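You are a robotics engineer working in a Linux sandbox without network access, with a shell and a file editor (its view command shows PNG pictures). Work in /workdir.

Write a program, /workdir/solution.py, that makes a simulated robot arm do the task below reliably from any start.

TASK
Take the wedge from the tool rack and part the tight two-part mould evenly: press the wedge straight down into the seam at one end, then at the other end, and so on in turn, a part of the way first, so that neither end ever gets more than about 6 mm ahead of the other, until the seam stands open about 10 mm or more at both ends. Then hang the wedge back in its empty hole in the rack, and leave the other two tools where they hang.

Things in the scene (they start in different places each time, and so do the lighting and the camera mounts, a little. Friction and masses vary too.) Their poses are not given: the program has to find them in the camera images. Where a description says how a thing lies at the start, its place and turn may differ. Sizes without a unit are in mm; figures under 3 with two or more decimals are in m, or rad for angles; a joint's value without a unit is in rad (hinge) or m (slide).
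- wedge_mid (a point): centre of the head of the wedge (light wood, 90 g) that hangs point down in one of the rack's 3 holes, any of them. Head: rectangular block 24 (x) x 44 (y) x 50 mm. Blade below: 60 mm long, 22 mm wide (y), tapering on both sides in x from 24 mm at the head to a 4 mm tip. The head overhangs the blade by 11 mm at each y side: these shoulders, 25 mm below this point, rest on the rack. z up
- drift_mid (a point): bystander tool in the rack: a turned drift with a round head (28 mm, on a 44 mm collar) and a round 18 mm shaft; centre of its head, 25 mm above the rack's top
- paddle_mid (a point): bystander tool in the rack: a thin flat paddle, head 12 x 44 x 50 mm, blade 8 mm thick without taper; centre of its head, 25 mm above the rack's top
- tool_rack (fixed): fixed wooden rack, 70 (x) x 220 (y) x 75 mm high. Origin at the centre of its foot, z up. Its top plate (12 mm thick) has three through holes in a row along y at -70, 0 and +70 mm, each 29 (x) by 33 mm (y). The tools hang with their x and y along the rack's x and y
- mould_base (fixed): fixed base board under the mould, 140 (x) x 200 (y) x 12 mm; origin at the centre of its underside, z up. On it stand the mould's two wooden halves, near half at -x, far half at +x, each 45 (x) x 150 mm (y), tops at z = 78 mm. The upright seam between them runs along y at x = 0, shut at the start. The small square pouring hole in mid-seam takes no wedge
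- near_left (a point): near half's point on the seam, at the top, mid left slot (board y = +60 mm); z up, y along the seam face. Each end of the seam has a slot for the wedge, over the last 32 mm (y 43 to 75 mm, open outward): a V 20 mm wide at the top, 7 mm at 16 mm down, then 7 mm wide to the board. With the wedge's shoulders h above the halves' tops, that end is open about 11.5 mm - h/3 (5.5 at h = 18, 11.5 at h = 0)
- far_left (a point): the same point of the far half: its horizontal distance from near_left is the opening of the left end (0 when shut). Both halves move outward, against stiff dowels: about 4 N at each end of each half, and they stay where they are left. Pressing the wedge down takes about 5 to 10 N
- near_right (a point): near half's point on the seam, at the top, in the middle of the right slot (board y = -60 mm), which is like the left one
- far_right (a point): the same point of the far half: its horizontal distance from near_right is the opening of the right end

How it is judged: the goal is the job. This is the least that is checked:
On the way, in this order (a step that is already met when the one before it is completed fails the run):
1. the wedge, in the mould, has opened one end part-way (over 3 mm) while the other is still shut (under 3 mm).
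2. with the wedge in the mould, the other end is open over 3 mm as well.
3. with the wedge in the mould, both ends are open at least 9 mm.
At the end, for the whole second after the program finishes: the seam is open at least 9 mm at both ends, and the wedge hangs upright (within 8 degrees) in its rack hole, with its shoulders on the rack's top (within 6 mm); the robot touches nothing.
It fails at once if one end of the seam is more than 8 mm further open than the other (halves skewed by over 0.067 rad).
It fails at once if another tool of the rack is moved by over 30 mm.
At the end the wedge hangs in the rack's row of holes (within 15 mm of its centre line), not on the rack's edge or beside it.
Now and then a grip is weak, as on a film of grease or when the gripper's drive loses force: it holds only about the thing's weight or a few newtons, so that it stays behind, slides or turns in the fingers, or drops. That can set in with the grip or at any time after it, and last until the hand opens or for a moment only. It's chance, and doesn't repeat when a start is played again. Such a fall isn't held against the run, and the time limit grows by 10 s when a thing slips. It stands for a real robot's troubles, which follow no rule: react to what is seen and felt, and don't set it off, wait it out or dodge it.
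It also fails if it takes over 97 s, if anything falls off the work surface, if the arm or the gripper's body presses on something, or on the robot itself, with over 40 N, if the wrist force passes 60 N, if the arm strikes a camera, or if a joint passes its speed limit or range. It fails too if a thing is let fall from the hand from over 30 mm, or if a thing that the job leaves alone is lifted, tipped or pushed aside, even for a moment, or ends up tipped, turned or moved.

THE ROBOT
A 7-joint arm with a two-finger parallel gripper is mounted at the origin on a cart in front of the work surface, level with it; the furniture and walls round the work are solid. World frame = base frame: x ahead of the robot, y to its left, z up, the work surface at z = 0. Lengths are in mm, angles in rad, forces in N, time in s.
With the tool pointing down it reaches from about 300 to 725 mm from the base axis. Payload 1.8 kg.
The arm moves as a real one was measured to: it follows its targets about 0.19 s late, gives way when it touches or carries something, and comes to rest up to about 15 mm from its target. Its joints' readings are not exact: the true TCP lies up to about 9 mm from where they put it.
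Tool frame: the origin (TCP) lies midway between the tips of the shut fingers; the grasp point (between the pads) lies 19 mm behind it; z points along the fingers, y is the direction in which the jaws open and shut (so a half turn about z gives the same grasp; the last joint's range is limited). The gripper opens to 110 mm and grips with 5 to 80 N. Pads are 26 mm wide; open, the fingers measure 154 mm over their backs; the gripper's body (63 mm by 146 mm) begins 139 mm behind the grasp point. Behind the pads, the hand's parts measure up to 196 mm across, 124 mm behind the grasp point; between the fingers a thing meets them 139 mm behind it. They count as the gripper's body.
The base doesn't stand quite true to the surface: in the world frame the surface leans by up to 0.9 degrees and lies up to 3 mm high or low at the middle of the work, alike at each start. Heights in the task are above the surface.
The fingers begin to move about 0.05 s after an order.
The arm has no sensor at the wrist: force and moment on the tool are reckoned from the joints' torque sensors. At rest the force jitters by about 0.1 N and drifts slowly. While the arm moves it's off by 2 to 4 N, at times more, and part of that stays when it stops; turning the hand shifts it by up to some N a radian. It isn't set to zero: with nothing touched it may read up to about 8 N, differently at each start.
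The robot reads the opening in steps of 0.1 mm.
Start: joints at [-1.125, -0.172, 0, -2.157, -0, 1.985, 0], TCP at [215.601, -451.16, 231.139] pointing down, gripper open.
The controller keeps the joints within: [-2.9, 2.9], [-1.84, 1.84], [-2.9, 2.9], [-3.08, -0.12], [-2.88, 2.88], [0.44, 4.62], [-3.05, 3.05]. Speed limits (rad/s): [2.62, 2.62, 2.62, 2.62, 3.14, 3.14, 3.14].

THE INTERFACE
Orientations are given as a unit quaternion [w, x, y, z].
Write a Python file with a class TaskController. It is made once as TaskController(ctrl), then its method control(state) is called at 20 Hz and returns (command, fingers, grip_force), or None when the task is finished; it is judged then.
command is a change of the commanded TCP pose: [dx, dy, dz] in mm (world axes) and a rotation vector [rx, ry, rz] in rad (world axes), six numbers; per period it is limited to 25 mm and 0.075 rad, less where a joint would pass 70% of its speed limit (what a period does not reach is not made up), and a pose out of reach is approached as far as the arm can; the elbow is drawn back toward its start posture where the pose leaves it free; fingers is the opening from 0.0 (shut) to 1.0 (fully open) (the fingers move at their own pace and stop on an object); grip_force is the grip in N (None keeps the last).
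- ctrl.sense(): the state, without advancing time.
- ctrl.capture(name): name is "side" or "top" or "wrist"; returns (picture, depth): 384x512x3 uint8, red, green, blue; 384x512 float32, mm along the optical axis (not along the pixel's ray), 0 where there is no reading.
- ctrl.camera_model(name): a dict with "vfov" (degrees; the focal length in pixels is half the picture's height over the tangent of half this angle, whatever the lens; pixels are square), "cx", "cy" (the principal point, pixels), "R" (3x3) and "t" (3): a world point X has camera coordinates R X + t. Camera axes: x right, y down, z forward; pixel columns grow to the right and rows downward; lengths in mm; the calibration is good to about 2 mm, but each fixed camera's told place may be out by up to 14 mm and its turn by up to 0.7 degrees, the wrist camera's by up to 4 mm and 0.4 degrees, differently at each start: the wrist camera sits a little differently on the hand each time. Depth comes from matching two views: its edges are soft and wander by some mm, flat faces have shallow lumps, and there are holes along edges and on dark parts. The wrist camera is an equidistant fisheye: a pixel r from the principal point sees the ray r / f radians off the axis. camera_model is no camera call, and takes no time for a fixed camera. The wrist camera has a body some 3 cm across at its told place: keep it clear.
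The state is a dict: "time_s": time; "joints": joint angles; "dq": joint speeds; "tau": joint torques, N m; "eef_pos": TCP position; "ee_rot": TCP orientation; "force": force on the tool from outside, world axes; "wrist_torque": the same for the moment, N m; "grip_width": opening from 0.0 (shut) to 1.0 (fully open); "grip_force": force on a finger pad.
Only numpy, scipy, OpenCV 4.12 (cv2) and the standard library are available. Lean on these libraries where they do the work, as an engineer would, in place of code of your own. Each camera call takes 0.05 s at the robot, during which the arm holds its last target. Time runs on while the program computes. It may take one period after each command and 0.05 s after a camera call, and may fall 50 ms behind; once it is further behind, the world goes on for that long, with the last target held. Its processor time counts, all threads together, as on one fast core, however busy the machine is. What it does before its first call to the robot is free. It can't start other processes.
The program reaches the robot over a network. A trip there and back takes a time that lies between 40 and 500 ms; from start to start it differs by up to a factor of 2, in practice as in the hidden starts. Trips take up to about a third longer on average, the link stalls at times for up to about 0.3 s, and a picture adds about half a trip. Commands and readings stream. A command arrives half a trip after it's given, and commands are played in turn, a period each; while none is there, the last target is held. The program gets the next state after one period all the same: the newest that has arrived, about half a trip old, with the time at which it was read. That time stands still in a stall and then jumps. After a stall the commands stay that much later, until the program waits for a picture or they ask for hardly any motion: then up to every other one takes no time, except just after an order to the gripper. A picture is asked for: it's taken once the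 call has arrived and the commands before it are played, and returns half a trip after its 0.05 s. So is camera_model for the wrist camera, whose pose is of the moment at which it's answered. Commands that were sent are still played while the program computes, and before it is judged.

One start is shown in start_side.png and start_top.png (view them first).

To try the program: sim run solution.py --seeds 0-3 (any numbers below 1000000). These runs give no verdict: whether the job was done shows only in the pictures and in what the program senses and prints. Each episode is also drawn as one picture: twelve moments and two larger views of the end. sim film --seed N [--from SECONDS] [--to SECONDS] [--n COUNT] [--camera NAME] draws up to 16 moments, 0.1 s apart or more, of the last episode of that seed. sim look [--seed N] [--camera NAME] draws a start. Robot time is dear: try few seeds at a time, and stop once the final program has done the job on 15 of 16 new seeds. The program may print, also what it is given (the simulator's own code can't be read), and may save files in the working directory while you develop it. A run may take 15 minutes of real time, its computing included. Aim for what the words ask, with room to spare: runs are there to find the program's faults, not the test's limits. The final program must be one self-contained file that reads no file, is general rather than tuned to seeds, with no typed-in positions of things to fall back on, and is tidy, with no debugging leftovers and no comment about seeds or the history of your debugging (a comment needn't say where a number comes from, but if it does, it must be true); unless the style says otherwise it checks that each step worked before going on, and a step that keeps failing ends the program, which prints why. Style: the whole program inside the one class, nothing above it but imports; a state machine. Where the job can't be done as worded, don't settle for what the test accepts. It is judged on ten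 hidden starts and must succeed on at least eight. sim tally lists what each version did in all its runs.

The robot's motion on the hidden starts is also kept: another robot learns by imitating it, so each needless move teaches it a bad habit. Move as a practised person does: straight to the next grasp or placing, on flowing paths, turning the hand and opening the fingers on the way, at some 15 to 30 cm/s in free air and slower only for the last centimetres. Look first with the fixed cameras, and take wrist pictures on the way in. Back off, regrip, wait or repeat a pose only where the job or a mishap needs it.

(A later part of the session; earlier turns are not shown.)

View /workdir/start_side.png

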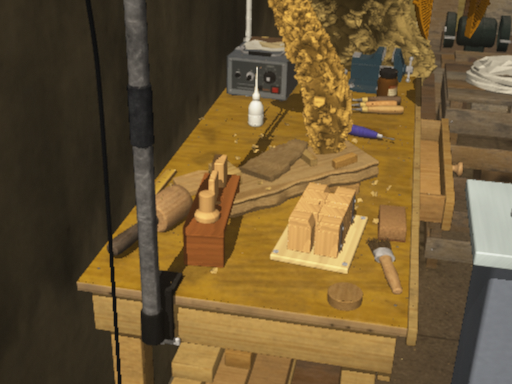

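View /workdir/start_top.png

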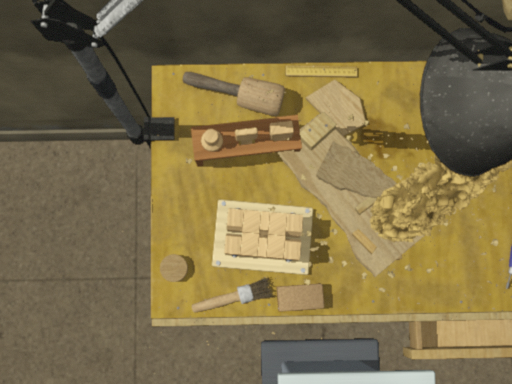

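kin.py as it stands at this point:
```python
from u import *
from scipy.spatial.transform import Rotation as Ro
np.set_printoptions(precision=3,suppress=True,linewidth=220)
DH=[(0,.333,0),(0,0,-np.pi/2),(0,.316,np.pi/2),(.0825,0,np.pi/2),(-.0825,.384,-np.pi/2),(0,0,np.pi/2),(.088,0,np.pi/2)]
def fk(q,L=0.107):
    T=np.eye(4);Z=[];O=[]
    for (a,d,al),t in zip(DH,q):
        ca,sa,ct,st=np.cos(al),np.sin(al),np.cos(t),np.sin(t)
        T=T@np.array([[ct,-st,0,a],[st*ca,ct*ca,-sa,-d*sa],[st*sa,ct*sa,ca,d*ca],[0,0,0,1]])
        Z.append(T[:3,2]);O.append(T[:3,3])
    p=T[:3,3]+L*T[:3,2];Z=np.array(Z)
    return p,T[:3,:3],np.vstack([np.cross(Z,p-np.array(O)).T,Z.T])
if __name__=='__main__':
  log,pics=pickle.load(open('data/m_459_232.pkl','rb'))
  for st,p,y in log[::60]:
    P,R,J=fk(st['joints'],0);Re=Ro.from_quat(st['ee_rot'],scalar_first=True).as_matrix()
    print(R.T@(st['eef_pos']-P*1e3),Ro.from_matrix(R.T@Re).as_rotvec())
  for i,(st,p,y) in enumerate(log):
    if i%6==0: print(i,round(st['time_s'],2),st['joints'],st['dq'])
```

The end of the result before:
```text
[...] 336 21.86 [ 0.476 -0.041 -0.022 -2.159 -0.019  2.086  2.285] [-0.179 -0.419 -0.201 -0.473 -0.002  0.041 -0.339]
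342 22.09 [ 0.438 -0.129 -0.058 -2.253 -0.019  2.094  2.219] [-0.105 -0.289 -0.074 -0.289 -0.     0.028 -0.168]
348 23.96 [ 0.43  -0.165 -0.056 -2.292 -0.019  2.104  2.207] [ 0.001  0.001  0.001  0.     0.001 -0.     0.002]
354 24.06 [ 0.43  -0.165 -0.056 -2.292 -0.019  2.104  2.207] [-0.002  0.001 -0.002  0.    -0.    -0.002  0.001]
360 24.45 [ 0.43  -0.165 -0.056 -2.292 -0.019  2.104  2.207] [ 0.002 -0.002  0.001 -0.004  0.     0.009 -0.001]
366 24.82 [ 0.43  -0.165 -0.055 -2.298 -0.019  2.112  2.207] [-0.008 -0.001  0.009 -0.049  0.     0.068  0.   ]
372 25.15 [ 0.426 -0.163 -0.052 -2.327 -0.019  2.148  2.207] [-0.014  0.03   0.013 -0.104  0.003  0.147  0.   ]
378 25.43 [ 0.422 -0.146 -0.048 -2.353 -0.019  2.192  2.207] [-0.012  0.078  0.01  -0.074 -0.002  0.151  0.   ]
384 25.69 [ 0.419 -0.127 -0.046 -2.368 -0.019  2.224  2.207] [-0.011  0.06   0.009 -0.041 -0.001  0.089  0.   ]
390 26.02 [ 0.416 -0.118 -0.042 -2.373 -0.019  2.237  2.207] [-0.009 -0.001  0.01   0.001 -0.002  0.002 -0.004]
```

```bash
cd /workdir; cat > fit.py <<'E'
from kin import *
import sys
Q0=np.array([-1.125,-0.172,0,-2.157,0,1.985,0])
def ikseq(log,k):
    q=Q0.copy();out=[]
    for st,p,y in log:
        Rt=(Ro.from_euler('z',y)*Ro.from_euler('x',np.pi)).as_matrix()
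        for it in range(3):
            P,R,J=fk(q,.3483);e=np.r_[p/1e3-P,Ro.from_matrix(Rt@R.T).as_rotvec()];Jp=np.linalg.pinv(J)
            q=q+Jp@e+(k*(np.eye(7)-Jp@J)@(Q0-q) if it==0 else 0)
        out.append(q)
    return np.array(out)
if __name__=='__main__':
 for f in sorted(glob.glob('data/m_*')):
  log,pics=pickle.load(open(f,'rb'))
  q=np.array([l[0]['joints'] for l in log])
  for k in (.02,):
    qc=ikseq(log,k)
    print(f,k)
    t=np.array([l[0]['time_s'] for l in log])
    for i in list(np.flatnonzero(np.diff(t)>.7)+1)+[125,150,175,200,245,273,len(log)-1]: 
        print(i,(qc[i-1]-q[i])*1e3)
E
python fit.py
```

```text
data/m_424_188.pkl 0.02
97 [-2039.72  -1539.759  1384.546    79.155  1185.346  -272.644  -548.631]
107 [-2097.566 -1571.264  1429.5      69.994  1183.802  -295.346  -551.606]
325 [-1545.154  -782.765  1290.979    32.781   878.872  -316.937  -618.402]
356 [-1314.945  -465.434  1164.699    18.321   727.539  -207.709  -595.063]
125 [-2139.624 -1613.036  1430.996    91.894  1213.624  -328.001  -546.384]
150 [-2209.548 -1630.588  1524.884    49.143  1168.036  -339.1    -521.523]
175 [-2268.376 -1637.862  1591.691    63.533  1139.442  -348.676  -495.145]
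200 [-2302.99  -1639.178  1626.375    50.48   1120.209  -348.961  -501.489]
245 [-2310.319 -1655.331  1676.153    46.69   1114.396  -323.203  -497.06 ]
273 [-2328.831 -1626.883  1670.685    69.122  1096.084  -357.269  -482.879]
401 [-1241.381  -366.843  1194.502    22.3     677.865  -148.084  -527.628]
data/m_443_300.pkl 0.02
95 [-1878.71  -1340.225  1356.995    72.602  1069.987  -255.63   -563.939]
105 [-1941.718 -1377.946  1401.993    65.118  1089.955  -281.393  -576.04 ]
315 [-1836.254 -1073.353  1461.438    32.665   963.998  -344.219  -599.95 ]
346 [-1574.507  -692.927  1350.754    29.001   828.262  -269.814  -619.549]
125 [-1987.38  -1430.398  1406.83     82.585  1126.594  -319.968  -578.292]
150 [-2074.63  -1451.109  1509.342    47.366  1088.014  -333.044  -554.25 ]
175 [-2140.487 -1458.829  1579.836    61.078  1065.609  -343.874  -530.24 ]
200 [-2177.617 -1460.609  1613.374    48.965  1050.582  -344.33   -537.487]
245 [-2198.957 -1476.557  1673.585    47.512  1048.034  -316.404  -531.064]
273 [-2214.044 -1449.823  1666.326    65.723  1026.861  -350.366  -517.511]
391 [-1573.139  -641.178  1450.253    37.676   810.962  -230.678  -591.934]
data/m_459_232.pkl 0.02
92 [-1905.338 -1323.287  1400.211    71.132  1037.27   -245.765  -542.117]
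102 [-1962.553 -1366.901  1433.582    65.638  1069.487  -275.244  -562.354]
314 [-1732.483  -969.505  1402.617    32.471   932.303  -332.615  -607.636]
345 [-1497.469  -607.43   1303.702    23.476   782.916  -238.654  -600.443]
125 [-2022.226 -1431.688  1445.336    81.461  1112.111  -322.127  -567.129]
150 [-2093.145 -1451.841  1526.557    50.453  1081.863  -334.683  -550.785]
175 [-2147.99  -1461.056  1586.902    61.234  1063.853  -344.86   -528.734]
200 [-2189.051 -1462.606  1623.535    51.949  1047.766  -345.623  -534.826]
245 [-2203.892 -1480.275  1675.422    48.513  1048.458  -317.908  -529.926]
273 [-2218.588 -1452.497  1667.837    65.091  1028.177  -351.076  -516.758]
390 [-1483.522  -529.479  1391.776    29.579   744.572  -186.126  -555.919]
```

```bash
cd /workdir; sed -i 's/def ikseq(log,k)/def ikseq(log,k,w)/; s/@(Q0-q) if/@(w*(Q0-q)) if/' fit.py; python -c "
from fit import *
f='data/m_459_232.pkl'
log,pics=pickle.load(open(f,'rb'))
q=np.array([l[0]['joints'] for l in log]);t=np.array([l[0]['time_s'] for l in log])
for w in ([0,0,1,0,0,0,0],[0,0,1,0,1,0,0],[0,1,1,1,1,1,0]):
  for k in (.02,.03,.04,.05):
    qc=ikseq(log,k,np.array(w));print(w,k,[((qc[i-1]-q[i])*1e3)[2].round() for i in list(np.flatnonzero(np.diff(t)>.7)+1)+[273,len(log)-1]])
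"
```

```text
[0, 0, 1, 0, 0, 0, 0] 0.02 [np.float64(1423.0), np.float64(1401.0), np.float64(532.0), np.float64(509.0), np.float64(711.0), np.float64(514.0)]
[0, 0, 1, 0, 0, 0, 0] 0.03 [np.float64(318.0), np.float64(299.0), np.float64(15.0), np.float64(26.0), np.float64(21.0), np.float64(26.0)]
[0, 0, 1, 0, 0, 0, 0] 0.04 [np.float64(161.0), np.float64(133.0), np.float64(-9.0), np.float64(15.0), np.float64(-12.0), np.float64(25.0)]
[0, 0, 1, 0, 0, 0, 0] 0.05 [np.float64(31.0), np.float64(5.0), np.float64(-17.0), np.float64(15.0), np.float64(-22.0), np.float64(28.0)]
[0, 0, 1, 0, 1, 0, 0] 0.02 [np.float64(344.0), np.float64(333.0), np.float64(46.0), np.float64(47.0), np.float64(55.0), np.float64(36.0)]
[0, 0, 1, 0, 1, 0, 0] 0.03 [np.float64(162.0), np.float64(139.0), np.float64(-1.0), np.float64(17.0), np.float64(-7.0), np.float64(21.0)]
[0, 0, 1, 0, 1, 0, 0] 0.04 [np.float64(16.0), np.float64(-7.0), np.float64(-14.0), np.float64(14.0), np.float64(-22.0), np.float64(24.0)]
[0, 0, 1, 0, 1, 0, 0] 0.05 [np.float64(-98.0), np.float64(-111.0), np.float64(-18.0), np.float64(16.0), np.float64(-25.0), np.float64(29.0)]
[0, 1, 1, 1, 1, 1, 0] 0.02 [np.float64(232.0), np.float64(214.0), np.float64(20.0), np.float64(28.0), np.float64(16.0), np.float64(23.0)]
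[0, 1, 1, 1, 1, 1, 0] 0.03 [np.float64(51.0), np.float64(29.0), np.float64(-8.0), np.float64(13.0), np.float64(-19.0), np.float64(19.0)]
[0, 1, 1, 1, 1, 1, 0] 0.04 [np.float64(-83.0), np.float64(-99.0), np.float64(-15.0), np.float64(13.0), np.float64(-25.0), np.float64(24.0)]
[0, 1, 1, 1, 1, 1, 0] 0.05 [np.float64(-182.0), np.float64(-186.0), np.float64(-19.0), np.float64(15.0), np.float64(-26.0), np.float64(28.0)]
```

```bash
cd /workdir; cat > fit2.py <<'E'
from kin import *
from scipy.optimize import least_squares
def load(f):
    log,pics=pickle.load(open(f,'rb'))
    t=np.array([l[0]['time_s'] for l in log]);q=np.array([l[0]['joints'] for l in log]);dq=np.array([l[0]['dq'] for l in log])
    i=np.arange(len(t));br=np.r_[0,np.flatnonzero(np.diff(t)>.55)+1,len(t)];ts=np.zeros(len(t))
    for a,b in zip(br[:-1],br[1:]): ts[a:b]=np.percentile(t[a:b]-.05*i[a:b],90)+.05*i[a:b]
    P=np.array([np.r_[l[1],l[2]] for l in log])
    return t,q,dq,ts,P,log
if __name__=='__main__':
 for f in sorted(glob.glob('data/m_*')):
    t,q,dq,ts,P,log=load(f)
    K=[fk(x,.3483) for x in q];J=np.array([k[2] for k in K]);X=np.array([k[0] for k in K]);R=Ro.from_matrix([k[1] for k in K])
    mv=abs(dq)>.012; sel=np.flatnonzero((mv.sum(1)>=4)&(abs(dq).max(1)<.7))
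    ddq=np.gradient(dq,axis=0)/.05
    def err(d):
        C=np.array([np.interp(t-d,ts,P[:,j]) for j in range(4)]).T
        return np.c_[C[:,:3]/1e3-X,((Ro.from_euler('z',C[:,3:])*Ro.from_euler('x',np.pi))*R.inv()).as_rotvec()]
    def res(p):
        e=err(p[0]);out=[]
        for i in sel:
            r=e[i]-J[i]@(p[1:8]*np.sign(dq[i])+p[8:15]*dq[i]); 
            r=r*[1,1,1,.3,.3,.3]; Js=(J[i]*np.array([1,1,1,.3,.3,.3])[:,None])[:,~mv[i]]
            if Js.shape[1]: r=r-Js@np.linalg.lstsq(Js,r,rcond=None)[0]
            out.append(r)
        return np.ravel(out)*1e3
    r=least_squares(res,np.r_[.5,[.01]*7,[.18]*7],loss='soft_l1')
    print(len(sel),r.x[0],r.x[1:8]*1e3,r.x[8:],np.sqrt((r.fun**2).mean()),np.median(abs(r.fun)))
E
python fit2.py
```

```text
147 0.7572555880475648 [-0.879 -4.167 -1.884  3.795  7.523 10.473 11.541] [-0.022  0.085 -0.047  0.055  0.022  0.058 -0.035] 1.4997508593993845 0.5680483850561265
123 0.7943017382806068 [ 0.966 11.71   0.979 13.382 13.516 19.056 15.17 ] [-0.011  0.065 -0.027  0.052  0.029  0.018 -0.021] 1.904118079908695 0.484165273465884
142 0.8288704639342397 [ 0.746  4.119 -1.32   1.945 14.05  22.106 12.794] [-0.071  0.039 -0.072  0.036 -0.087 -0.094 -0.064] 2.1515694973344583 0.7079636165045443
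```

```bash
cd /workdir; cat > fit3.py <<'E'
from fit2 import *
def ik(q,c,k=0):
    Rt=(Ro.from_euler('z',c[3])*Ro.from_euler('x',np.pi)).as_matrix()
    for it in range(3):
        P,R,J=fk(q,.3483);e=np.r_[c[:3]/1e3-P,Ro.from_matrix(Rt@R.T).as_rotvec()];Jp=np.linalg.pinv(J)
        q=q+Jp@e+(k*(np.eye(7)-Jp@J)@(-q*[0,0,1,0,0,0,0]) if it==0 else 0)
    return q
def prep(f):
    t,q,dq,ts,P,log=load(f);a=np.flatnonzero(np.diff(t)>.7)[1]+1
    qc=[ik(q[a],P[a-1])]
    for c in P[a:]: qc.append(ik(qc[-1],c,.05))
    return dict(t=t[a:],q=q[a:],ts=np.r_[ts[a]-.05,ts[a:]],qc=np.array(qc),J=np.array([fk(x)[2] for x in q[a:]]),Jt=np.array([fk(x,.3483)[2] for x in q[a:]]))
KQ=np.array([40,30,50,25,35,25,10.]);DQ=np.array([4,6,5,5,3,2,1.])
def simu(D,p):
    # p: (n,) x params
    F=p[:,:7];n=len(p);kx=np.c_[np.repeat(p[:,7:8]*400,3,1),np.repeat(p[:,8:9]*15,3,1)];dx=np.array([37,37,37,2,2,2.])*p[:,9:10]
    Kq=KQ*p[:,12:19];Dq=DQ*p[:,10:11]
    q=np.tile(D['q'][0],(n,1));v=np.zeros((n,7));T=np.arange(D['t'][0],D['t'][-1]+.06,.04);out=[]
    for t in T:
        out.append(q);J=D['J'][min(np.searchsorted(D['t'],t),len(D['t'])-1)]
        qc=np.array([np.interp(t-p[:,11],D['ts'],D['qc'][:,j]) for j in range(7)]).T
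        K=np.einsum('ai,na,aj->nij',J,kx,J)+Kq[:,:,None]*np.eye(7);B=np.einsum('ai,na,aj->nij',J,dx,J)+Dq[:,:,None]*np.eye(7)+.02*K
        tau=np.einsum('nij,nj->ni',K,qc-q)
        for _ in range(12):
            for j in range(7):
                r=tau[:,j]-(B[:,j]*v).sum(1)+B[:,j,j]*v[:,j];v[:,j]=np.sign(r)*np.maximum(abs(r)-F[:,j],0)/B[:,j,j]
        q=q+.04*v
    out=np.array(out);u=(D['t']-T[0])/.04;i=u.astype(int);w=(u-i)[:,None,None]
    e=out[i]*(1-w)+out[i+1]*w-D['q'][:,None]
    return (np.einsum('tai,tni->nta',D['Jt'],e)*[1e3,1e3,1e3,200,200,200]).reshape(n,-1)
def one(f):
    D=prep(f);p0=np.r_[.5,.8,.5,.8,.4,.3,.25,1,1,1,1,.5,[1]*7];W=np.r_[[0]*7,3,3,3,3,0,[30]*7]
    def fun(P): return np.c_[simu(D,P),(P-p0)*W]
    def jac(p):
        r=fun(np.vstack([p,p+np.eye(len(p))*.01]));return ((r[1:]-r[0])/.01).T
    r=least_squares(lambda p:fun(p[None])[0],p0,jac,loss='soft_l1',max_nfev=20)
    e=r.fun[:-len(p0)].reshape(-1,6)
    return f,r.x,np.sqrt((e**2).mean(0)),np.median(abs(e),0)
if __name__=='__main__':
    from multiprocessing import Pool
    for x in Pool(3).map(one,sorted(glob.glob('data/m_*'))): print(*x,sep='\n')
E
OMP_NUM_THREADS=1 python fit3.py
```

```text
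data/m_424_188.pkl
[0.627 1.378 0.262 0.765 0.794 0.623 0.263 0.929 0.517 0.508 0.727 0.627 1.024 0.896 1.234 0.757 0.988 0.985 0.999]
[0.945 1.048 1.271 0.308 0.525 0.235]
[0.432 0.494 0.581 0.207 0.172 0.085]
data/m_443_300.pkl
[0.736 1.166 0.473 0.619 0.945 0.693 0.299 0.849 0.61  0.267 0.585 0.671 0.999 0.621 1.12  0.571 0.984 1.015 1.012]
[1.127 1.29  1.397 0.349 0.497 0.593]
[0.347 0.57  0.523 0.287 0.251 0.141]
data/m_459_232.pkl
[0.645 1.434 0.322 0.676 0.924 0.686 0.3   0.884 0.652 0.367 0.781 0.711 0.999 0.947 1.088 0.724 0.998 1.008 1.029]
[1.015 1.856 1.681 0.291 0.448 0.428]
[0.36  0.344 0.551 0.272 0.154 0.117]
```

```bash
cd /workdir; cat > w.py <<'E'
from kin import *
from scipy.optimize import least_squares
def face(W,cam,c,yaw,half,z,slack):
    ca,sa=np.cos(yaw),np.sin(yaw);A=np.array([[ca,-sa],[sa,ca]])
    L=(W[...,:2]-c)@A
    near=(abs(L)<np.array(half)+slack).all(-1)
    k=near&(abs(W[...,2]-z)<14); z=np.median(W[k][:,2])
    for _ in range(2):
        k=near&(abs(W[...,2]-z)<4); z=np.median(W[k][:,2])
    m=cv2.morphologyEx(k.astype(np.uint8),cv2.MORPH_CLOSE,np.ones((3,3)))
    m=cv2.morphologyEx(m,cv2.MORPH_OPEN,np.ones((3,3)))
    cs=max(cv2.findContours(m,cv2.RETR_EXTERNAL,cv2.CHAIN_APPROX_NONE)[0],key=len)[:,0]
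    P=W[cs[:,1],cs[:,0]];P=P[np.isfinite(P[:,0])];P=cam+(P-cam)*((z-cam[2])/(P[:,2]-cam[2]))[:,None]
    def res(p):
        ca,sa=np.cos(p[2]),np.sin(p[2]);L=(P[:,:2]-p[:2])@np.array([[ca,-sa],[sa,ca]])
        return (abs(L)-half).max(1)-p[3]
    p=np.r_[c,yaw,0]
    for s in (6,1): p=least_squares(res,p,loss='cauchy',f_scale=s,x_scale=[1,1,.02,1]).x
    Q=W[k];pl=np.linalg.lstsq(np.c_[Q[:,:2]-p[:2],np.ones(len(Q))],Q[:,2],rcond=None)[0]
    return np.r_[p[:2],np.degrees(p[2]),p[3],z,np.degrees(pl[:2]),pl[2],np.median(abs(res(p)))]
if __name__=='__main__':
  for f,mo,we in (('459_232',(459.9,232.3,-.24),(638,245,.07)),('443_300',(443.9,300.6,-.217),(602.6,320.8,.16)),('424_188',(424.8,188,-.205),(643.4,303,-.178))):
    log,pics=pickle.load(open(f'data/m_{f}.pkl','rb'));print(f)
    for i,(im,m,a,b) in enumerate(pics):
        if i==0: continue
        W=cloud(im[1],m,1);cam=-m['t']@m['R']
        print(i,'mould',face(W,cam,mo[:2],mo[2],(45,75),78,25),'board',face(W,cam,mo[:2],mo[2],(70,100),14,0)[4])
        if i<3: print('   wedge',face(W,cam,we[:2],we[2],(12,22),125,20))
E
python w.py
```

```text
459_232
1 mould [465.914 227.965 -14.145  -1.928  78.458   1.409  -0.179  78.341   0.859] board 14.258853764571594
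   wedge [639.996 240.41    4.645  -1.366 130.16    1.441   0.005 130.058   0.284]
2 mould [462.553 228.964 -13.515  -1.975  82.804   1.482  -0.073  82.763   0.545] board 16.814244024342816
   wedge [636.079 242.728   4.189  -0.893 134.391   3.119   0.125 134.212   0.53 ]
3 mould [460.645 226.171 -13.876  -1.934  81.731   1.396  -0.303  81.687   0.746] board 16.332074743757346
4 mould [459.559 227.072 -13.266  -1.997  81.542   1.344  -0.189  81.515   1.087] board 15.969832544499045
443_300
1 mould [467.125 281.465 -11.832  -2.362  78.48    1.451  -0.058  78.417   0.934] board 12.353953738743842
   wedge [624.208 303.207   9.189  -0.936 129.506   2.177  -0.074 129.43    0.28 ]
2 mould [464.815 281.557 -10.839  -1.686  81.726   1.383   0.109  81.712   0.455] board 2.3149143394734755
   wedge [621.291 302.677 729.408  -0.744 132.663   3.308   0.637 132.486   0.622]
3 mould [463.644 279.624 -10.815  -1.553  80.862   1.247  -0.035  80.886   0.715] board 14.057359537352289
4 mould [462.411 280.707 -10.711  -1.418  80.762   1.191   0.029  80.835   0.81 ] board 14.104214136685226
424_188
1 mould [424.724 185.447 -12.225  -1.52   76.188   1.008  -0.131  76.055   0.553] board 11.069964027470224
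   wedge [644.141 299.778  -9.719  -1.347 127.506   1.496  -0.17  127.43    0.304]
2 mould [422.04  183.389 -11.966  -1.688  78.393   1.025  -0.103  78.359   0.59 ] board 12.468290948914897
Traceback (most recent call last):
  File "/workdir/w.py", line 28, in <module>
    if i<3: print('   wedge',face(W,cam,we[:2],we[2],(12,22),125,20))
                             ~~~~^^^^^^^^^^^^^^^^^^^^^^^^^^^^^^^^^^^
  File "/workdir/w.py", line 12, in face
    cs=max(cv2.findContours(m,cv2.RETR_EXTERNAL,cv2.CHAIN_APPROX_NONE)[0],key=len)[:,0]
       ~~~^^^^^^^^^^^^^^^^^^^^^^^^^^^^^^^^^^^^^^^^^^^^^^^^^^^^^^^^^^^^^^^^^^^^^^^^
ValueError: max() iterable argument is empty
```

```bash
cd /workdir; cat > solution.py <<'E'
from itertools import permutations

import cv2
import numpy as np
from scipy.optimize import least_squares
from scipy.spatial.transform import Rotation


class TaskController:
    PERIOD = 0.05
    HEAD_HALF = (12.0, 22.0)
    HEAD_HEIGHT = 50.0
    BLADE_LENGTH = 60.0
    RACK_HALF = (35.0, 110.0)
    RACK_HEIGHT = 75.0
    HOLE_PITCH = 70.0
    MOULD_HALF = (45.0, 75.0)
    MOULD_HEIGHT = 78.0
    SLOT_Y = 62.0
    FULL_OPENING = 11.5
    TAPER = 3.0
    WEDGE_WEIGHT = 0.9
    PRESSES = ((1, 4.8), (-1, 8.2), (1, 11.3), (-1, 11.3))

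    JAW_SPAN = 110.0
    GRIP_FORCE = 50.0
    GRIP_DEPTH = 40.0
    CLEARANCE = 30.0
    DOWN = Rotation.from_matrix([[0, -1, 0], [-1, 0, 0], [0, 0, -1]])

    LINKS = ((0, 0.333, 0), (0, 0, -1), (0, 0.316, 1), (0.0825, 0, 1),
             (-0.0825, 0.384, -1), (0, 0, 1), (0.088, 0, 1))
    FLANGE, TOOL = 0.107, 0.3483
    JOINT_STIFFNESS = np.diag([40.0, 25, 57, 17, 35, 25, 10])
    FLANGE_STIFFNESS = np.diag([355.0, 355, 355, 9, 9, 9])
    JOINT_FRICTION = np.array([0.67, 1.3, 0.35, 0.69, 0.89, 0.67, 0.29])
    ELBOW_PULL = 0.05

    def __init__(self, ctrl):
        self.ctrl = ctrl
        self.jaws = self.JAW_SPAN
        self.push = 0.0
        self.slack = np.zeros(7)
        self.resistance = 5.0
        self.press_index = 0
        self.enter("survey")

    def enter(self, name):
        self.name = name
        self.steps = None if name in ("done", "failed") else getattr(self, "state_" + name)()

    def control(self, state):
        self.sensed = state
        while self.steps is not None:
            try:
                return next(self.steps), self.jaws / self.JAW_SPAN, self.GRIP_FORCE
            except StopIteration as end:
                self.enter(end.value)
        return None

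    def state_survey(self):
        self.pos, self.rot = self.hand_pose()
        self.target = self.pos, self.rot
        self.q = self.sensed["joints"].copy()
        model = self.ctrl.camera_model("wrist")
        self.wrist_rays = self.pixel_rays(model, True) @ model["R"] @ self.rot.as_matrix()
        self.wrist_eye = self.rot.inv().apply(-model["t"] @ model["R"] - self.pos)
        self.read_top_view()
        way = self.way_round
        self.jaws = 80.0
        yield from self.travel(way + [self.hole[0] + [0, 0, 100]], self.hole[1] * self.DOWN, 290, blend=200)
        return "grasp"

    def state_grasp(self):
        yield from self.look()
        self.resync()
        p, r = self.hole
        top = self.find_face((p + [0, 0, 50], r), self.HEAD_HALF, 22)
        ey = r.apply([0, 1, 0])
        rack = self.find_face((top[0] - [0, 0, 50] - ey * self.hole_offset, r), self.RACK_HALF, 8)
        self.hole = rack[0] + rack[1].apply([0, self.hole_offset, 0]), rack[1]
        print("wedge", top[0], "hole", self.hole[0], "rack", np.degrees(rack[1].as_rotvec()))
        r = rack[1]
        self.jaws = 46.0
        goal = top[0] - r.apply([0, 0, self.GRIP_DEPTH])
        yield from self.travel([goal + r.apply([0, 0, 65]), goal], r * self.DOWN, 150, slow=(15, 60))
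        self.jaws = 0.0
        yield from self.hold(10)
        self.held = np.array([0, 0, -self.GRIP_DEPTH])
        return "carry"

    def hand_for(self, site, h):
        p, r = site
        rot = r * self.DOWN
        return p + r.apply([0, 0, h + self.HEAD_HEIGHT]) - rot.apply(self.held), rot

    def slot(self):
        p, r = self.mould
        return p + r.apply([0, self.PRESSES[self.press_index][0] * self.SLOT_Y, 0]), r

    def state_carry(self):
        h = self.BLADE_LENGTH + self.CLEARANCE
        above, _ = self.hand_for(self.hole, h)
        goal, rot = self.hand_for(self.slot(), h)
        yield from self.travel([above, above + self.hole[1].apply([-70, 0, 0]), goal], rot, 250, push=-self.WEDGE_WEIGHT)
        yield from self.look()
        self.resync()
        self.see_held()
        self.mould = self.find_face(self.mould, self.MOULD_HALF, 25)
        print("mould", self.mould[0], np.degrees(self.mould[1].as_rotvec()))
        self.lift = []
        return "press"

    def see_held(self):
        p, r = self.hand_pose()
        top = self.find_face((p + r.apply(self.held), r * self.DOWN.inv()), self.HEAD_HALF, 10)
        self.held = r.inv().apply(top[0] - p)
        print("held", self.held, np.degrees((self.DOWN * r.inv() * top[1]).as_rotvec()), self.sensed["grip_width"] * 110)
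        return top

    def state_press(self):
        site = self.slot()
        h = (self.FULL_OPENING - self.PRESSES[self.press_index][1]) * self.TAPER
        above, rot = self.hand_for(site, self.BLADE_LENGTH + self.CLEARANCE - (0 if self.lift else 10))
        goal, _ = self.hand_for(site, h)
        yield from self.travel(self.lift + [above, goal], rot, 200, slow=(25, 50), push=self.resistance)
        for _ in range(4):
            yield from self.look()
            top = self.see_held()
            at = site[1].inv().apply(top[0] - site[0]) - [0, 0, self.HEAD_HEIGHT + h]
            print("press", self.press_index, at, "push", self.push, "F", self.sensed["force"])
            if at[2] < 2.0:
                break
            yield from self.ramp(self.push + at[2] / (1e3 * self.compliance()[0][2, 2]))
        self.resistance = self.push
        self.lift = [self.hand_for(site, self.BLADE_LENGTH + self.CLEARANCE)[0]]
        self.press_index += 1
        return "press" if self.press_index < len(self.PRESSES) else "hang"

    def state_hang(self):
        above, rot = self.hand_for(self.hole, self.BLADE_LENGTH + self.CLEARANCE - 10)
        yield from self.travel(self.lift + [above + self.hole[1].apply([-70, 0, 10]), above], rot, 250)
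        yield from self.look()
        self.resync()
        self.see_held()
        above, rot = self.hand_for(self.hole, self.BLADE_LENGTH + 8)
        goal, rot = self.hand_for(self.hole, 0)
        yield from self.travel([above, goal], rot, 150, slow=(15, 60), push=1.0)
        yield from self.look()
        top = self.see_held()
        print("hang", self.hole[1].inv().apply(top[0] - self.hole[0]))
        self.jaws = 50.0
        yield from self.hold(5)
        yield from self.travel([self.pos + [0, 0, 75]], self.rot, 200, push=0.0)
        yield from self.look()
        top = self.find_face((self.hole[0] + [0, 0, 50], self.hole[1]), self.HEAD_HALF, 10)
        print("end", self.hole[1].inv().apply(top[0] - self.hole[0]))
        return "done"

    # Motion

    def hand_pose(self):
        return self.sensed["eef_pos"].copy(), Rotation.from_quat(np.roll(self.sensed["ee_rot"], -1))

    def jacobians(self):
        frame, axes, origins = np.eye(4), [], []
        for (a, d, twist), angle in zip(self.LINKS, self.q):
            ct, st, ca, sa = np.cos(angle), np.sin(angle), 1 - abs(twist), twist
            frame = frame @ [[ct, -st, 0, a], [st * ca, ct * ca, -sa, -d * sa],
                             [st * sa, ct * sa, ca, d * ca], [0, 0, 0, 1]]
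            axes.append(frame[:3, 2])
            origins.append(frame[:3, 3])
        axes, origins = np.array(axes), np.array(origins)
        return [np.vstack([np.cross(axes, origins[-1] + reach * axes[-1] - origins).T, axes.T])
                for reach in (self.TOOL, self.FLANGE)]

    def compliance(self):
        tool, flange = self.jacobians()
        give = tool @ np.linalg.inv(self.JOINT_STIFFNESS + flange.T @ self.FLANGE_STIFFNESS @ flange)
        return give @ tool.T, give * self.JOINT_FRICTION, tool

    def step(self, pos, rot):
        per_force, per_slack, tool = self.compliance()
        inverse = np.linalg.pinv(tool)
        dq = inverse @ np.r_[(pos - self.pos) / 1e3, (rot * self.rot.inv()).as_rotvec()]
        dq -= self.ELBOW_PULL * self.q[2] * (np.eye(7) - inverse @ tool)[:, 2]
        self.q, self.pos, self.rot = self.q + dq, pos, rot
        self.slack = np.clip(self.slack + np.clip(dq / 0.001, -0.5, 0.5),
                             np.minimum(self.slack, -1), np.maximum(self.slack, 1))
        lead = per_slack @ self.slack - per_force[:, 2] * self.push
        last, self.target = self.target, (pos + 1e3 * lead[:3], Rotation.from_rotvec(lead[3:]) * rot)
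        return np.r_[self.target[0] - last[0], (self.target[1] * last[1].inv()).as_rotvec()]

    def resync(self):
        self.pos, self.rot = self.hand_pose()
        self.q = self.sensed["joints"].copy()
        per_force, per_slack, _ = self.compliance()
        lead = np.r_[(self.target[0] - self.pos) / 1e3, (self.target[1] * self.rot.inv()).as_rotvec()]
        self.slack += np.linalg.pinv(per_slack) @ (lead + per_force[:, 2] * self.push - per_slack @ self.slack)

    def hold(self, periods):
        for _ in range(periods):
            yield self.step(self.pos, self.rot)

    def ramp(self, push):
        for self.push in np.linspace(self.push, push, 7)[1:]:
            yield self.step(self.pos, self.rot)

    def travel(self, points, rot, speed, blend=30.0, slow=(0.0, 0.0), push=None):
        corners = [self.pos] + list(points)
        path, t = [corners[0]], np.linspace(0, 1, 20)[:, None]
        for i in range(1, len(corners) - 1):
            a, b, c = corners[i - 1:i + 2]
            shares = 1.0 if i == 1 else 0.5, 1.0 if i == len(corners) - 2 else 0.5
            a, c = (b + (e - b) * min(share, blend / max(np.linalg.norm(e - b), 1e-6))
                    for e, share in zip((a, c), shares))
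            path.extend((1 - t) ** 2 * a + 2 * t * (1 - t) * b + t ** 2 * c)
        path = np.array(path + [corners[-1]])
        along = np.r_[0, np.cumsum(np.linalg.norm(np.diff(path, axis=0), axis=1) + 1e-6)]
        s, ds = np.linspace(0, along[-1], 200, retstep=True)
        path = np.column_stack([np.interp(s, along, column) for column in path.T])
        accel = 600.0
        bend = np.linalg.norm(np.gradient(np.gradient(path, ds, axis=0), ds, axis=0), axis=1)
        turn = (rot * self.rot.inv()).as_rotvec()
        v = np.minimum(min(speed, 0.7 * s[-1] / (np.linalg.norm(turn) + 1e-6)), np.sqrt(accel / (bend + 1e-9)))
        v = np.where(s > s[-1] - slow[0], np.minimum(v, slow[1]), v)
        v[[0, -1]] = 0
        v = np.sqrt((v ** 2 + 2 * accel * abs(s[:, None] - s)).min(axis=1))
        times = np.r_[0, np.cumsum(2 * ds / (v[1:] + v[:-1]))]
        start_rot, start_push = self.rot, self.push
        carried = min(start_push, -self.WEDGE_WEIGHT) if self.jaws == 0 else 0.0
        push = carried if push is None else push
        first, last = np.linalg.norm(corners[1] - corners[0]), np.linalg.norm(corners[-1] - corners[-2])
        span = (max(first - blend, 0), s[-1] - max(last - blend, 0)) if first + last < s[-1] - blend else (0, s[-1] * 0.7)
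        for time in np.linspace(0, times[-1], int(np.ceil(times[-1] / self.PERIOD)) + 1)[1:]:
            at = np.interp(time, times, s)
            ease = min(15.0, s[-1] / 2.1)
            self.push = np.interp(at, [0, ease, s[-1] - ease, s[-1]], [start_push, carried, carried, push])
            u = np.interp(at, span, [0, 1])
            yield self.step(np.array([np.interp(at, s, column) for column in path.T]),
                            Rotation.from_rotvec(turn * u * u * (3 - 2 * u)) * start_rot)

    # Vision

    @staticmethod
    def pixel_rays(model, fisheye):
        focal = 192 / np.tan(np.radians(model["vfov"]) / 2)
        x, y = np.meshgrid((np.arange(512) - model["cx"]) / focal, (np.arange(384) - model["cy"]) / focal)
        angle = np.hypot(x, y) + 1e-9
        gain = np.tan(angle) / angle if fisheye else 1.0
        return np.dstack([x * gain, y * gain, np.ones_like(x)])

    def read_top_view(self):
        model = self.ctrl.camera_model("top")
        depth = self.ctrl.capture("top")[1]
        cloud = ((self.pixel_rays(model, False) * depth[..., None])[depth > 0] - model["t"]) @ model["R"]
        radius = np.hypot(cloud[:, 0], cloud[:, 1])
        cloud = cloud[(radius > 280) & (radius < 800)]
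        low = cloud[abs(cloud[:, 2]) < 45][::7]
        counts, edges = np.histogram(low[:, 2], 30)
        plane, design = np.array([0, 0, edges[counts.argmax()] + 1.5]), np.c_[low[:, :2], np.ones(len(low))]
        for tolerance in (8, 5, 4, 3):
            keep = abs(design @ plane - low[:, 2]) < tolerance
            plane = np.linalg.lstsq(design[keep], low[keep, 2], rcond=None)[0]
        cloud[:, 2] -= cloud[:, :2] @ plane[:2] + plane[2]
        for blob in self.blobs(cloud, 62, 95):
            centre, size, angle = cv2.minAreaRect(blob[:, :2].astype(np.float32))
            if np.abs(np.sort(size) - 2 * np.array(self.MOULD_HALF)).max() < 15:
                yaw = (angle + (90 if size[0] > size[1] else 0) + 90) % 180 - 90
                self.mould = np.r_[centre, self.MOULD_HEIGHT], Rotation.from_euler("z", yaw, degrees=True)
        heads = [(blob[:, :2].mean(axis=0), len(blob)) for blob in self.blobs(cloud, 108, 135) if len(blob) < 450]
        rows = [(abs(np.linalg.norm(c[0] - a[0]) - 2 * self.HOLE_PITCH) + np.linalg.norm(a[0] + c[0] - 2 * b[0]), (a, b, c))
                for a, b, c in permutations(heads, 3) if a[0][1] < c[0][1]]
        error, row = min(rows, key=lambda item: item[0])
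        index = int(np.argmax([size for _, size in row]))
        along = row[2][0] - row[0][0]
        self.hole_offset = (index - 1) * self.HOLE_PITCH
        self.hole = np.r_[row[index][0], self.RACK_HEIGHT], Rotation.from_euler("z", np.arctan2(-along[0], along[1]))
        bearing = np.arctan2(cloud[:, 1], cloud[:, 0])
        start, goal = np.arctan2(self.pos[1], self.pos[0]), np.arctan2(self.hole[0][1], self.hole[0][0])
        tall = (cloud[:, 2] > 160) & (bearing > start) & (bearing < goal)
        radius = np.hypot(cloud[tall, 0], cloud[tall, 1])
        near = radius < np.percentile(radius, 2)
        passing, middle = max(radius[near].max() - 105, 310), np.median(bearing[tall][near])
        self.way_round = [np.r_[passing / np.cos(side) * np.array([np.cos(middle + side), np.sin(middle + side)]), self.pos[2] + 15]
                          for side in (-0.45, 0.45)]
        print("way", self.way_round)

    @staticmethod
    def blobs(cloud, low, high):
        points = cloud[(cloud[:, 2] > low) & (cloud[:, 2] < high)]
        cells = tuple(((points[:, :2] + 800) / 3).astype(int).T)
        grid = np.zeros((534, 534), np.uint8)
        grid[cells] = 1
        labels = cv2.connectedComponents(grid)[1][cells]
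        return [points[labels == label] for label in np.flatnonzero(np.bincount(labels) > 20)]

    def look(self):
        yield from self.hold(5)
        depth = self.ctrl.capture("wrist")[1]
        self.sensed = self.ctrl.sense()
        pos, rot = self.hand_pose()
        self.eye = pos + rot.apply(self.wrist_eye)
        self.cloud = self.eye + (self.wrist_rays * np.where(depth > 0, depth, np.nan)[..., None]) @ rot.as_matrix().T

    def find_face(self, guess, half, margin):
        origin, frame = guess
        local = (self.cloud - origin) @ frame.as_matrix()
        near = (abs(local[..., 0]) < half[0] + margin) & (abs(local[..., 1]) < half[1] + margin)
        mask = near & (abs(local[..., 2]) < 15)
        plane = np.array([0, 0, np.median(local[mask][:, 2])])
        for tolerance in (4, 3, 2.5):
            mask = near & (abs(local[..., :2] @ plane[:2] + plane[2] - local[..., 2]) < tolerance)
            points = local[mask]
            plane = np.linalg.lstsq(np.c_[points[:, :2], np.ones(len(points))], points[:, 2], rcond=None)[0]
        mask = mask.astype(np.uint8)
        for operation in (cv2.MORPH_CLOSE, cv2.MORPH_OPEN):
            mask = cv2.morphologyEx(mask, operation, np.ones((3, 3)))
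        outline = max(cv2.findContours(mask, cv2.RETR_EXTERNAL, cv2.CHAIN_APPROX_NONE)[0], key=len)[:, 0]
        edge = local[outline[:, 1], outline[:, 0]]
        edge = edge[abs(edge[:, :2] @ plane[:2] + plane[2] - edge[:, 2]) < 4][:, :2]

        def misfit(fit):
            c, s = np.cos(fit[2] / 50), np.sin(fit[2] / 50)
            return (abs((edge - fit[:2]) @ [[c, -s], [s, c]]) - half).max(axis=1) - fit[3]

        fit = np.r_[np.clip(0, edge.max(axis=0) - half, edge.min(axis=0) + half), 0, 0]
        for scale in (5, 1):
            fit = least_squares(misfit, fit, loss="cauchy", f_scale=scale, max_nfev=15).x
        tilt = Rotation.from_rotvec([np.arctan(plane[1]), -np.arctan(plane[0]), 0])
        return (origin + frame.apply([fit[0], fit[1], fit[:2] @ plane[:2] + plane[2]]),
                frame * tilt * Rotation.from_euler("z", fit[2] / 50))
E
cat > devtail.py <<'E'

import pickle, os, time, traceback
np.set_printoptions(precision=1,suppress=True,linewidth=200)
Base=TaskController
class Spy:
    def __init__(s,c): s.c=c; s.pics=[]
    def sense(s): return s.c.sense()
    def camera_model(s,n): return s.c.camera_model(n)
    def capture(s,n):
        r=s.c.capture(n); s.pics.append([n,r,s.c.sense()]); return r
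class TaskController(Base):
    def __init__(s,c): s.log=[]; s.sensed={'time_s':0}; s.extra=None; Base.__init__(s,Spy(c))
    def enter(s,n): print(f"[{s.sensed['time_s']:.1f}] {n}"); Base.enter(s,n)
    def look(s):
        yield from Base.look(s)
        p,r=s.hand_pose(); print('    err',p-s.pos,np.degrees((r*s.rot.inv()).as_rotvec()),'slack',s.slack)
    def control(s,st):
        try: out=Base.control(s,st)
        except Exception: traceback.print_exc(file=__import__('sys').stdout); out=None
        if out is None:
            tag=f"{int(time.time()*1e3)%10**8}"; print('log',tag)
            pickle.dump(dict(log=s.log,pics=s.ctrl.pics,rays=s.wrist_rays.astype('f4'),eye=s.wrist_eye,mould=s.mould,hole=s.hole),open(f'/workdir/data/r{tag}.pkl','wb'))
        else: s.log.append((st,s.name,s.pos,s.rot.as_quat(),s.target[0],s.target[1].as_quat(),s.jaws,s.push))
        return out
E
cat > go <<'E'
#!/bin/bash
cd /workdir; cat solution.py devtail.py $2 > dev.py; sim run dev.py --seeds $1
E
chmod +x go; ./go 0-1
```

```text
seed 0: stopped at 16.33 s: the force at the wrist passed 60 N (16.33 s)
  peaks (forces smoothed over 0.04 s; joint_speed as a share of its limit): {'wrist_N': 60.39, 'joint_speed': 0.46}
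  printed:
    [0.0] survey
    way [array([ 298.4, -209.2,  247. ]), array([349.3, 103.7, 247. ])]
    [4.7] grasp
        err [ 1.1  2.3 -2.6] [ 0.4 -0.3  0.2] slack [ 1.  -1.  -1.  -0.9  1.   1.  -1. ]
    wedge [640.6 239.6 135.1] hole [642.3 239.5  85.4] rack [-0.7 -2.1  5. ]
    [7.2] carry
        err [ 0.2 -0.7  0.2] [ 0.1  0.  -0.4] slack [ 1.  -1.  -1.  -1.   1.   1.   0.5]
    held [ -1.3   0.5 -39.4] [ 0.6 -0.4 -2.4] 21.844705882352937
    mould [463.4 225.9  82.5] [  0.1  -1.6 -14. ]
    [10.0] press
        err [-1.5  1.4 -9.8] [-0.2  0.8 -0.1] slack [ 1.7  0.9 -1.  -1.   0.7  1.  -0.2]
    held [ -0.9   0.5 -39.4] [ 0.6 -0.1 -1.5] 21.844705882352937
    press 0 [-1.6  0.8 -9.7] push 5.0 F [ 6.8  0.8 -1.5]
    [12.1] press
        err [15.9  2.2 46.8] [ 0.9 -2.5 -0. ] slack [-1.  1.  1. -1.  1.  1. -1.]
    held [ -1.4   0.6 -39.8] [-0.7 -0.  -0.9] 21.844705882352937
    press 1 [14.6  5.7 46.7] push 5.0 F [-0.9 -4.5 31.6]
seed 1: stopped at 16.91 s: the force at the wrist passed 60 N (16.91 s)
  peaks (forces smoothed over 0.04 s; joint_speed as a share of its limit): {'wrist_N': 60.0, 'joint_speed': 0.44}
  printed:
    [0.0] survey
    way [array([ 289.9, -193.7,  247. ]), array([331.9, 106.7, 247. ])]
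    [4.7] grasp
        err [ 0.6  1.7 -1.8] [ 0.3 -0.3  0.2] slack [ 1. -1. -1. -1.  1.  1. -1.]
    wedge [625.8 302.1 135.8] hole [628.3 300.9  85.9] rack [-0.8 -2.2  9.4]
    [7.4] carry
        err [ 0.4 -0.8 -0.4] [ 0.1  0.1 -0.3] slack [ 1.  -1.  -1.  -1.   1.   1.  -0.5]
    held [ -0.5  -2.9 -37.3] [ 0.7 -0.2  0.6] 21.844705882352937
    mould [466.5 278.5  81.7] [  0.3  -1.5 -11.3]
    [10.3] press
        err [ -1.8   0.5 -11.7] [-0.3  0.8  0.1] slack [ 1.8  0.9 -1.  -1.   1.   1.  -0.8]
    held [ -0.6  -2.6 -37.2] [ 0.7 -0.2  1.1] 21.844705882352937
    press 0 [ -2.    0.4 -11.7] push 5.0 F [-2.5 -3.3  3.4]
    [12.7] press
        err [15.   3.7 47.1] [ 1.1 -2.2 -0.1] slack [-1.  1.  1. -1.  1.  1. -1.]
    held [ -1.2  -2.8 -37.7] [-0.7  0.5  0.5] 21.948235294117644
    press 1 [14.   6.5 47.2] push 5.0 F [-8.9 -8.4 33.6]
seed 0 drawn, picture: /workdir/pics/film_13_0.png
seed 1 drawn, picture: /workdir/pics/film_13_1.png
2 run
```

```bash
cd /workdir; sim film --seed 0 --from 9.5 --to 16 --n 12; sim film --seed 0 --from 9.5 --to 16 --n 12 --camera wrist
```

View /workdir/pics/film_13_0.png

```text
picture: /workdir/pics/part_0_0.png
picture: /workdir/pics/part_1_0.png
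```

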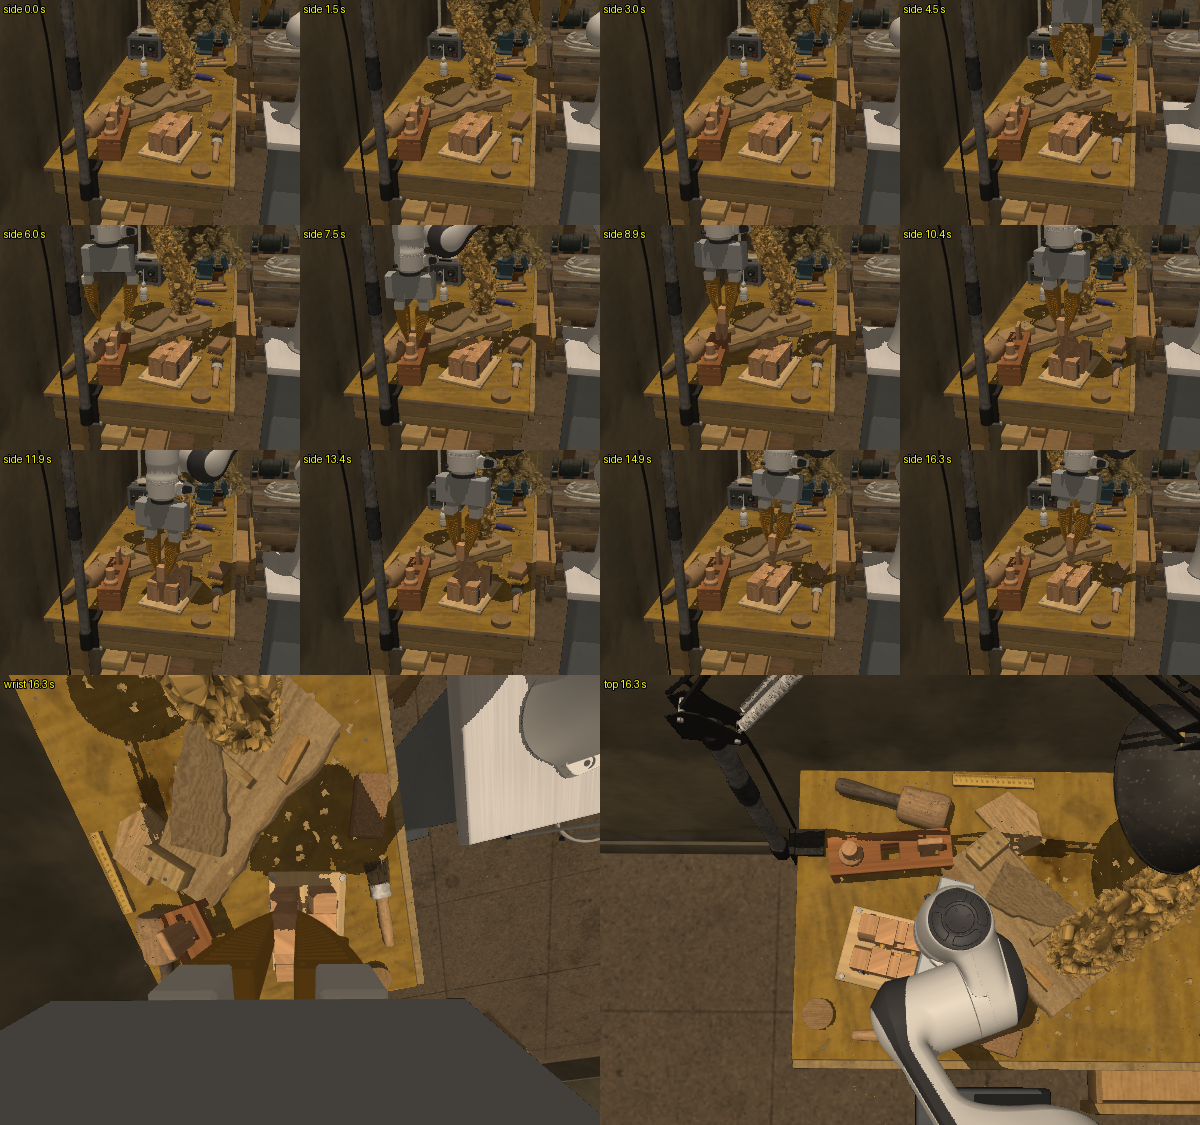

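```bash
cd /workdir; ls data; tail -5 devtail.py | head -2
```

View /workdir/pics/part_1_0.png

```text
m_424_188.pkl
m_443_300.pkl
m_459_232.pkl
p0_99682.pkl
p1_99869.pkl
p2_99917.pkl
p3_191.pkl
p4_6033.pkl
p5_6685.pkl
p6_7010.pkl
p7_7375.pkl
        if out is None:
            tag=f"{int(time.time()*1e3)%10**8}"; print('log',tag)
```

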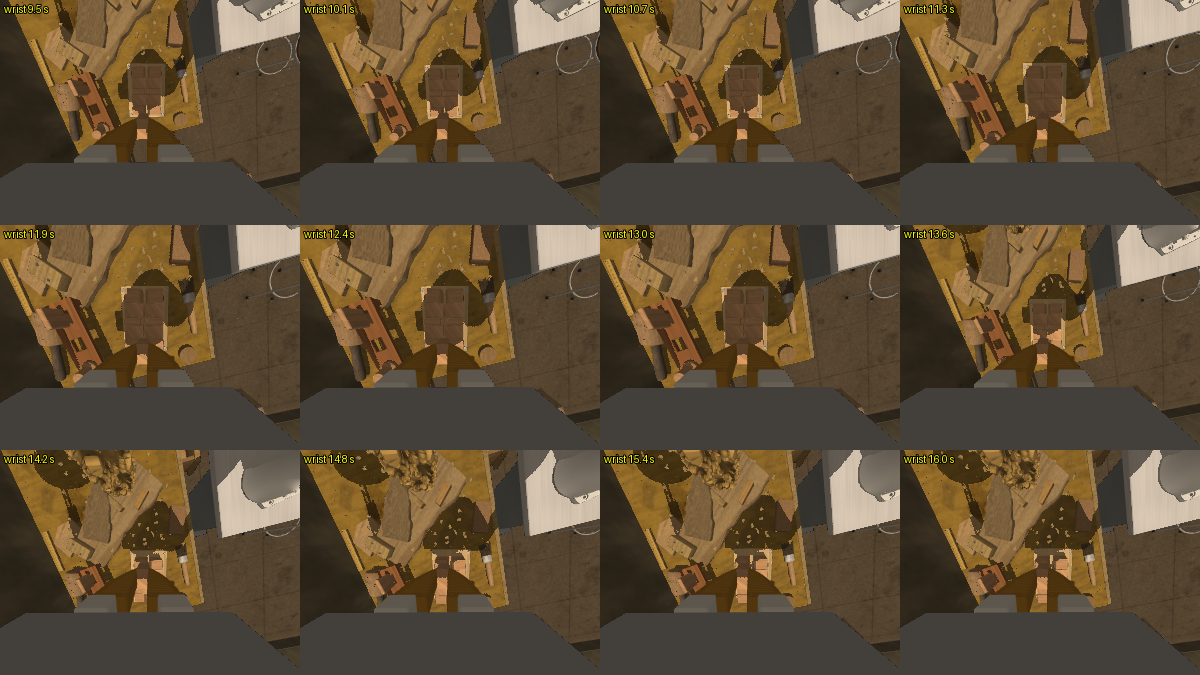

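```bash
cd /workdir; python - <<'E'
s=open('devtail.py').read()
s=s.replace("""s.extra=None;""","""s.tag=f"{int(time.time()*1e3)%10**8}"; print('log',s.tag);""")
s=s[:s.index("        if out is None:")]+"""        if out is None: s.dump()
        else: s.log.append((st,s.name,s.pos,s.rot.as_quat(),s.target[0],s.target[1].as_quat(),s.jaws,s.push))
        return out
    def dump(s): pickle.dump(dict(log=s.log,pics=s.ctrl.pics,rays=s.wrist_rays.astype('f4'),eye=s.wrist_eye,mould=s.mould,hole=s.hole),open(f'/workdir/data/r{s.tag}.pkl','wb'))
"""
open('devtail.py','w').write(s)
E
cat > air.py <<'E'
Dev=TaskController
class TaskController(Dev):
    def state_grasp(s):
        yield from s.look(); s.resync()
        s.held=np.array([0,0,-40.]); up=np.array([0,0,100.])
        s.hole=s.hole[0]+up*.9,s.hole[1]; s.mould=s.mould[0]+up*.5,s.mould[1]
        yield from s.travel([s.pos+[10,5,-30]],s.rot,100)
        goal,rot=s.hand_for(s.slot(),90)
        yield from s.travel([s.pos+[0,0,70],s.pos+[-70,0,70],goal],rot,250)
        yield from s.look(); s.resync(); lift=[]
        for s.press_index in range(4):
            a,rot=s.hand_for(s.slot(),90); g,_=s.hand_for(s.slot(),10)
            yield from s.travel(lift+[a,g],rot,200,slow=(25,50)); yield from s.hold(12)
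            yield from s.look(); lift=[a]
        a,rot=s.hand_for(s.hole,60)
        yield from s.travel(lift+[a+[-70,0,10],a],rot,250); yield from s.hold(12); yield from s.look()
        yield from s.travel([a-[0,0,70]],rot,150); yield from s.hold(12); yield from s.look()
        return 'done'
E
./go 0-2 air.py
```

```text
seed 0: ran (31.47 s)
  peaks (forces smoothed over 0.04 s; joint_speed as a share of its limit): {'wrist_N': 1.78, 'joint_speed': 0.46}
  printed:
    log 24056338
    [0.0] survey
    way [array([ 298.4, -209.2,  247. ]), array([349.3, 103.7, 247. ])]
    [4.7] grasp
        err [ 1.1  2.3 -2.6] [ 0.4 -0.3  0.2] slack [ 1.  -1.  -1.  -0.9  1.   1.  -1. ]
        err [-0.2 -1.6 -0.1] [-0.   0.  -0.4] slack [ 1.  -1.  -1.  -1.   0.8  1.   1. ]
        err [ 1.3  2.5 -4.2] [0.  0.3 0. ] slack [ 1.8  0.6 -1.  -1.   1.   1.  -1. ]
        err [ 2.9 -1.2 -4.4] [-0.1  0.4 -0.2] slack [-1.  1.  1. -1.  1.  1. -1.]
        err [ 2.6  0.  -4.1] [-0.2  0.2  0. ] slack [ 1.   1.  -1.  -1.   0.3  1.   0.1]
        err [ 2.4  0.1 -4.3] [-0.1  0.4 -0.1] slack [-1.  1.  1. -1.  1.  1. -1.]
        err [ 4.8 -0.9 -2.5] [ 0.1 -0.  -0.2] slack [-1.   1.   1.   1.  -1.  -1.   0.5]
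        err [ 4.4 -1.9 -7. ] [-0.1  0.2 -0.3] slack [-1.  1.  1. -1. -1.  1.  1.]
    [29.9] done
seed 1: ran (31.01 s, 0.06 s of it while the program computed)
  peaks (forces smoothed over 0.04 s; joint_speed as a share of its limit): {'wrist_N': 1.59, 'joint_speed': 0.44}
  printed:
    log 24056308
    [0.0] survey
    way [array([ 289.9, -193.7,  247. ]), array([331.9, 106.7, 247. ])]
    [4.7] grasp
        err [ 0.6  1.7 -1.8] [ 0.3 -0.3  0.2] slack [ 1. -1. -1. -1.  1.  1. -1.]
        err [-0.3 -1.4 -0.1] [ 0.   0.1 -0.4] slack [ 1.  -1.  -1.  -1.   1.   1.  -0.6]
        err [ 1.2  2.4 -4.3] [0.  0.3 0. ] slack [ 1.8  0.2 -1.  -1.   1.   1.1 -1. ]
        err [ 2.7 -0.2 -4.2] [-0.1  0.4 -0.1] slack [-1.  1.  1. -1.  1.  1. -1.]
        err [ 1.8  1.2 -3.9] [-0.   0.3 -0.1] slack [ 1.   0.9 -1.  -1.   1.   1.  -1. ]
        err [ 2.5  0.2 -4.2] [-0.1  0.4 -0.1] slack [-1.  1.  1. -1.  1.  1. -1.]
        err [ 4.6 -0.7 -2.4] [ 0.1  0.  -0.2] slack [-1.   1.   1.   1.  -1.  -1.   0.4]
        err [ 4.5 -1.4 -6.6] [-0.1  0.2 -0.3] slack [-1.  1.  1. -1. -1.  1.  1.]
    [29.4] done
seed 2: ran (31.47 s)
  peaks (forces smoothed over 0.04 s; joint_speed as a share of its limit): {'wrist_N': 1.64, 'joint_speed': 0.47}
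  printed:
    log 24056500
    [0.0] survey
    way [array([ 303.9, -212.7,  247. ]), array([355.6, 105.8, 247. ])]
    [4.6] grasp
        err [ 0.1  1.9 -2. ] [ 0.3 -0.1  0.1] slack [ 1. -1. -1. -1.  1.  1. -1.]
        err [ 0.  -2.1 -0.2] [-0.2 -0.  -0.1] slack [ 1.  -0.4 -1.1 -1.  -1.   1.   1. ]
        err [ 2.2  1.2 -4.5] [-0.2  0.3  0.1] slack [ 1.6  1.  -1.  -1.  -1.   1.1  1. ]
        err [ 2.2  0.2 -4.4] [-0.   0.6 -0.1] slack [-1.  1.  1. -1.  1.  1. -1.]
        err [ 2.5  0.  -4.3] [-0.2  0.3  0. ] slack [ 1.  1. -1. -1. -1.  1.  1.]
        err [ 2.2  0.2 -4.3] [-0.1  0.6 -0.1] slack [-1.  1.  1. -1.  1.  1. -1.]
        err [ 3.4  0.5 -2.1] [ 0.1 -0.   0. ] slack [ 1.   0.9 -1.   1.   1.  -1.  -1. ]
        err [ 2.9  1.8 -6.1] [0.2 0.2 0. ] slack [ 1.  1. -1. -1.  1.  1. -1.]
    [29.9] done
seed 0 drawn, picture: /workdir/pics/film_16_0.png
seed 1 drawn, picture: /workdir/pics/film_16_1.png
seed 2 drawn, picture: /workdir/pics/film_16_2.png
3 run
```

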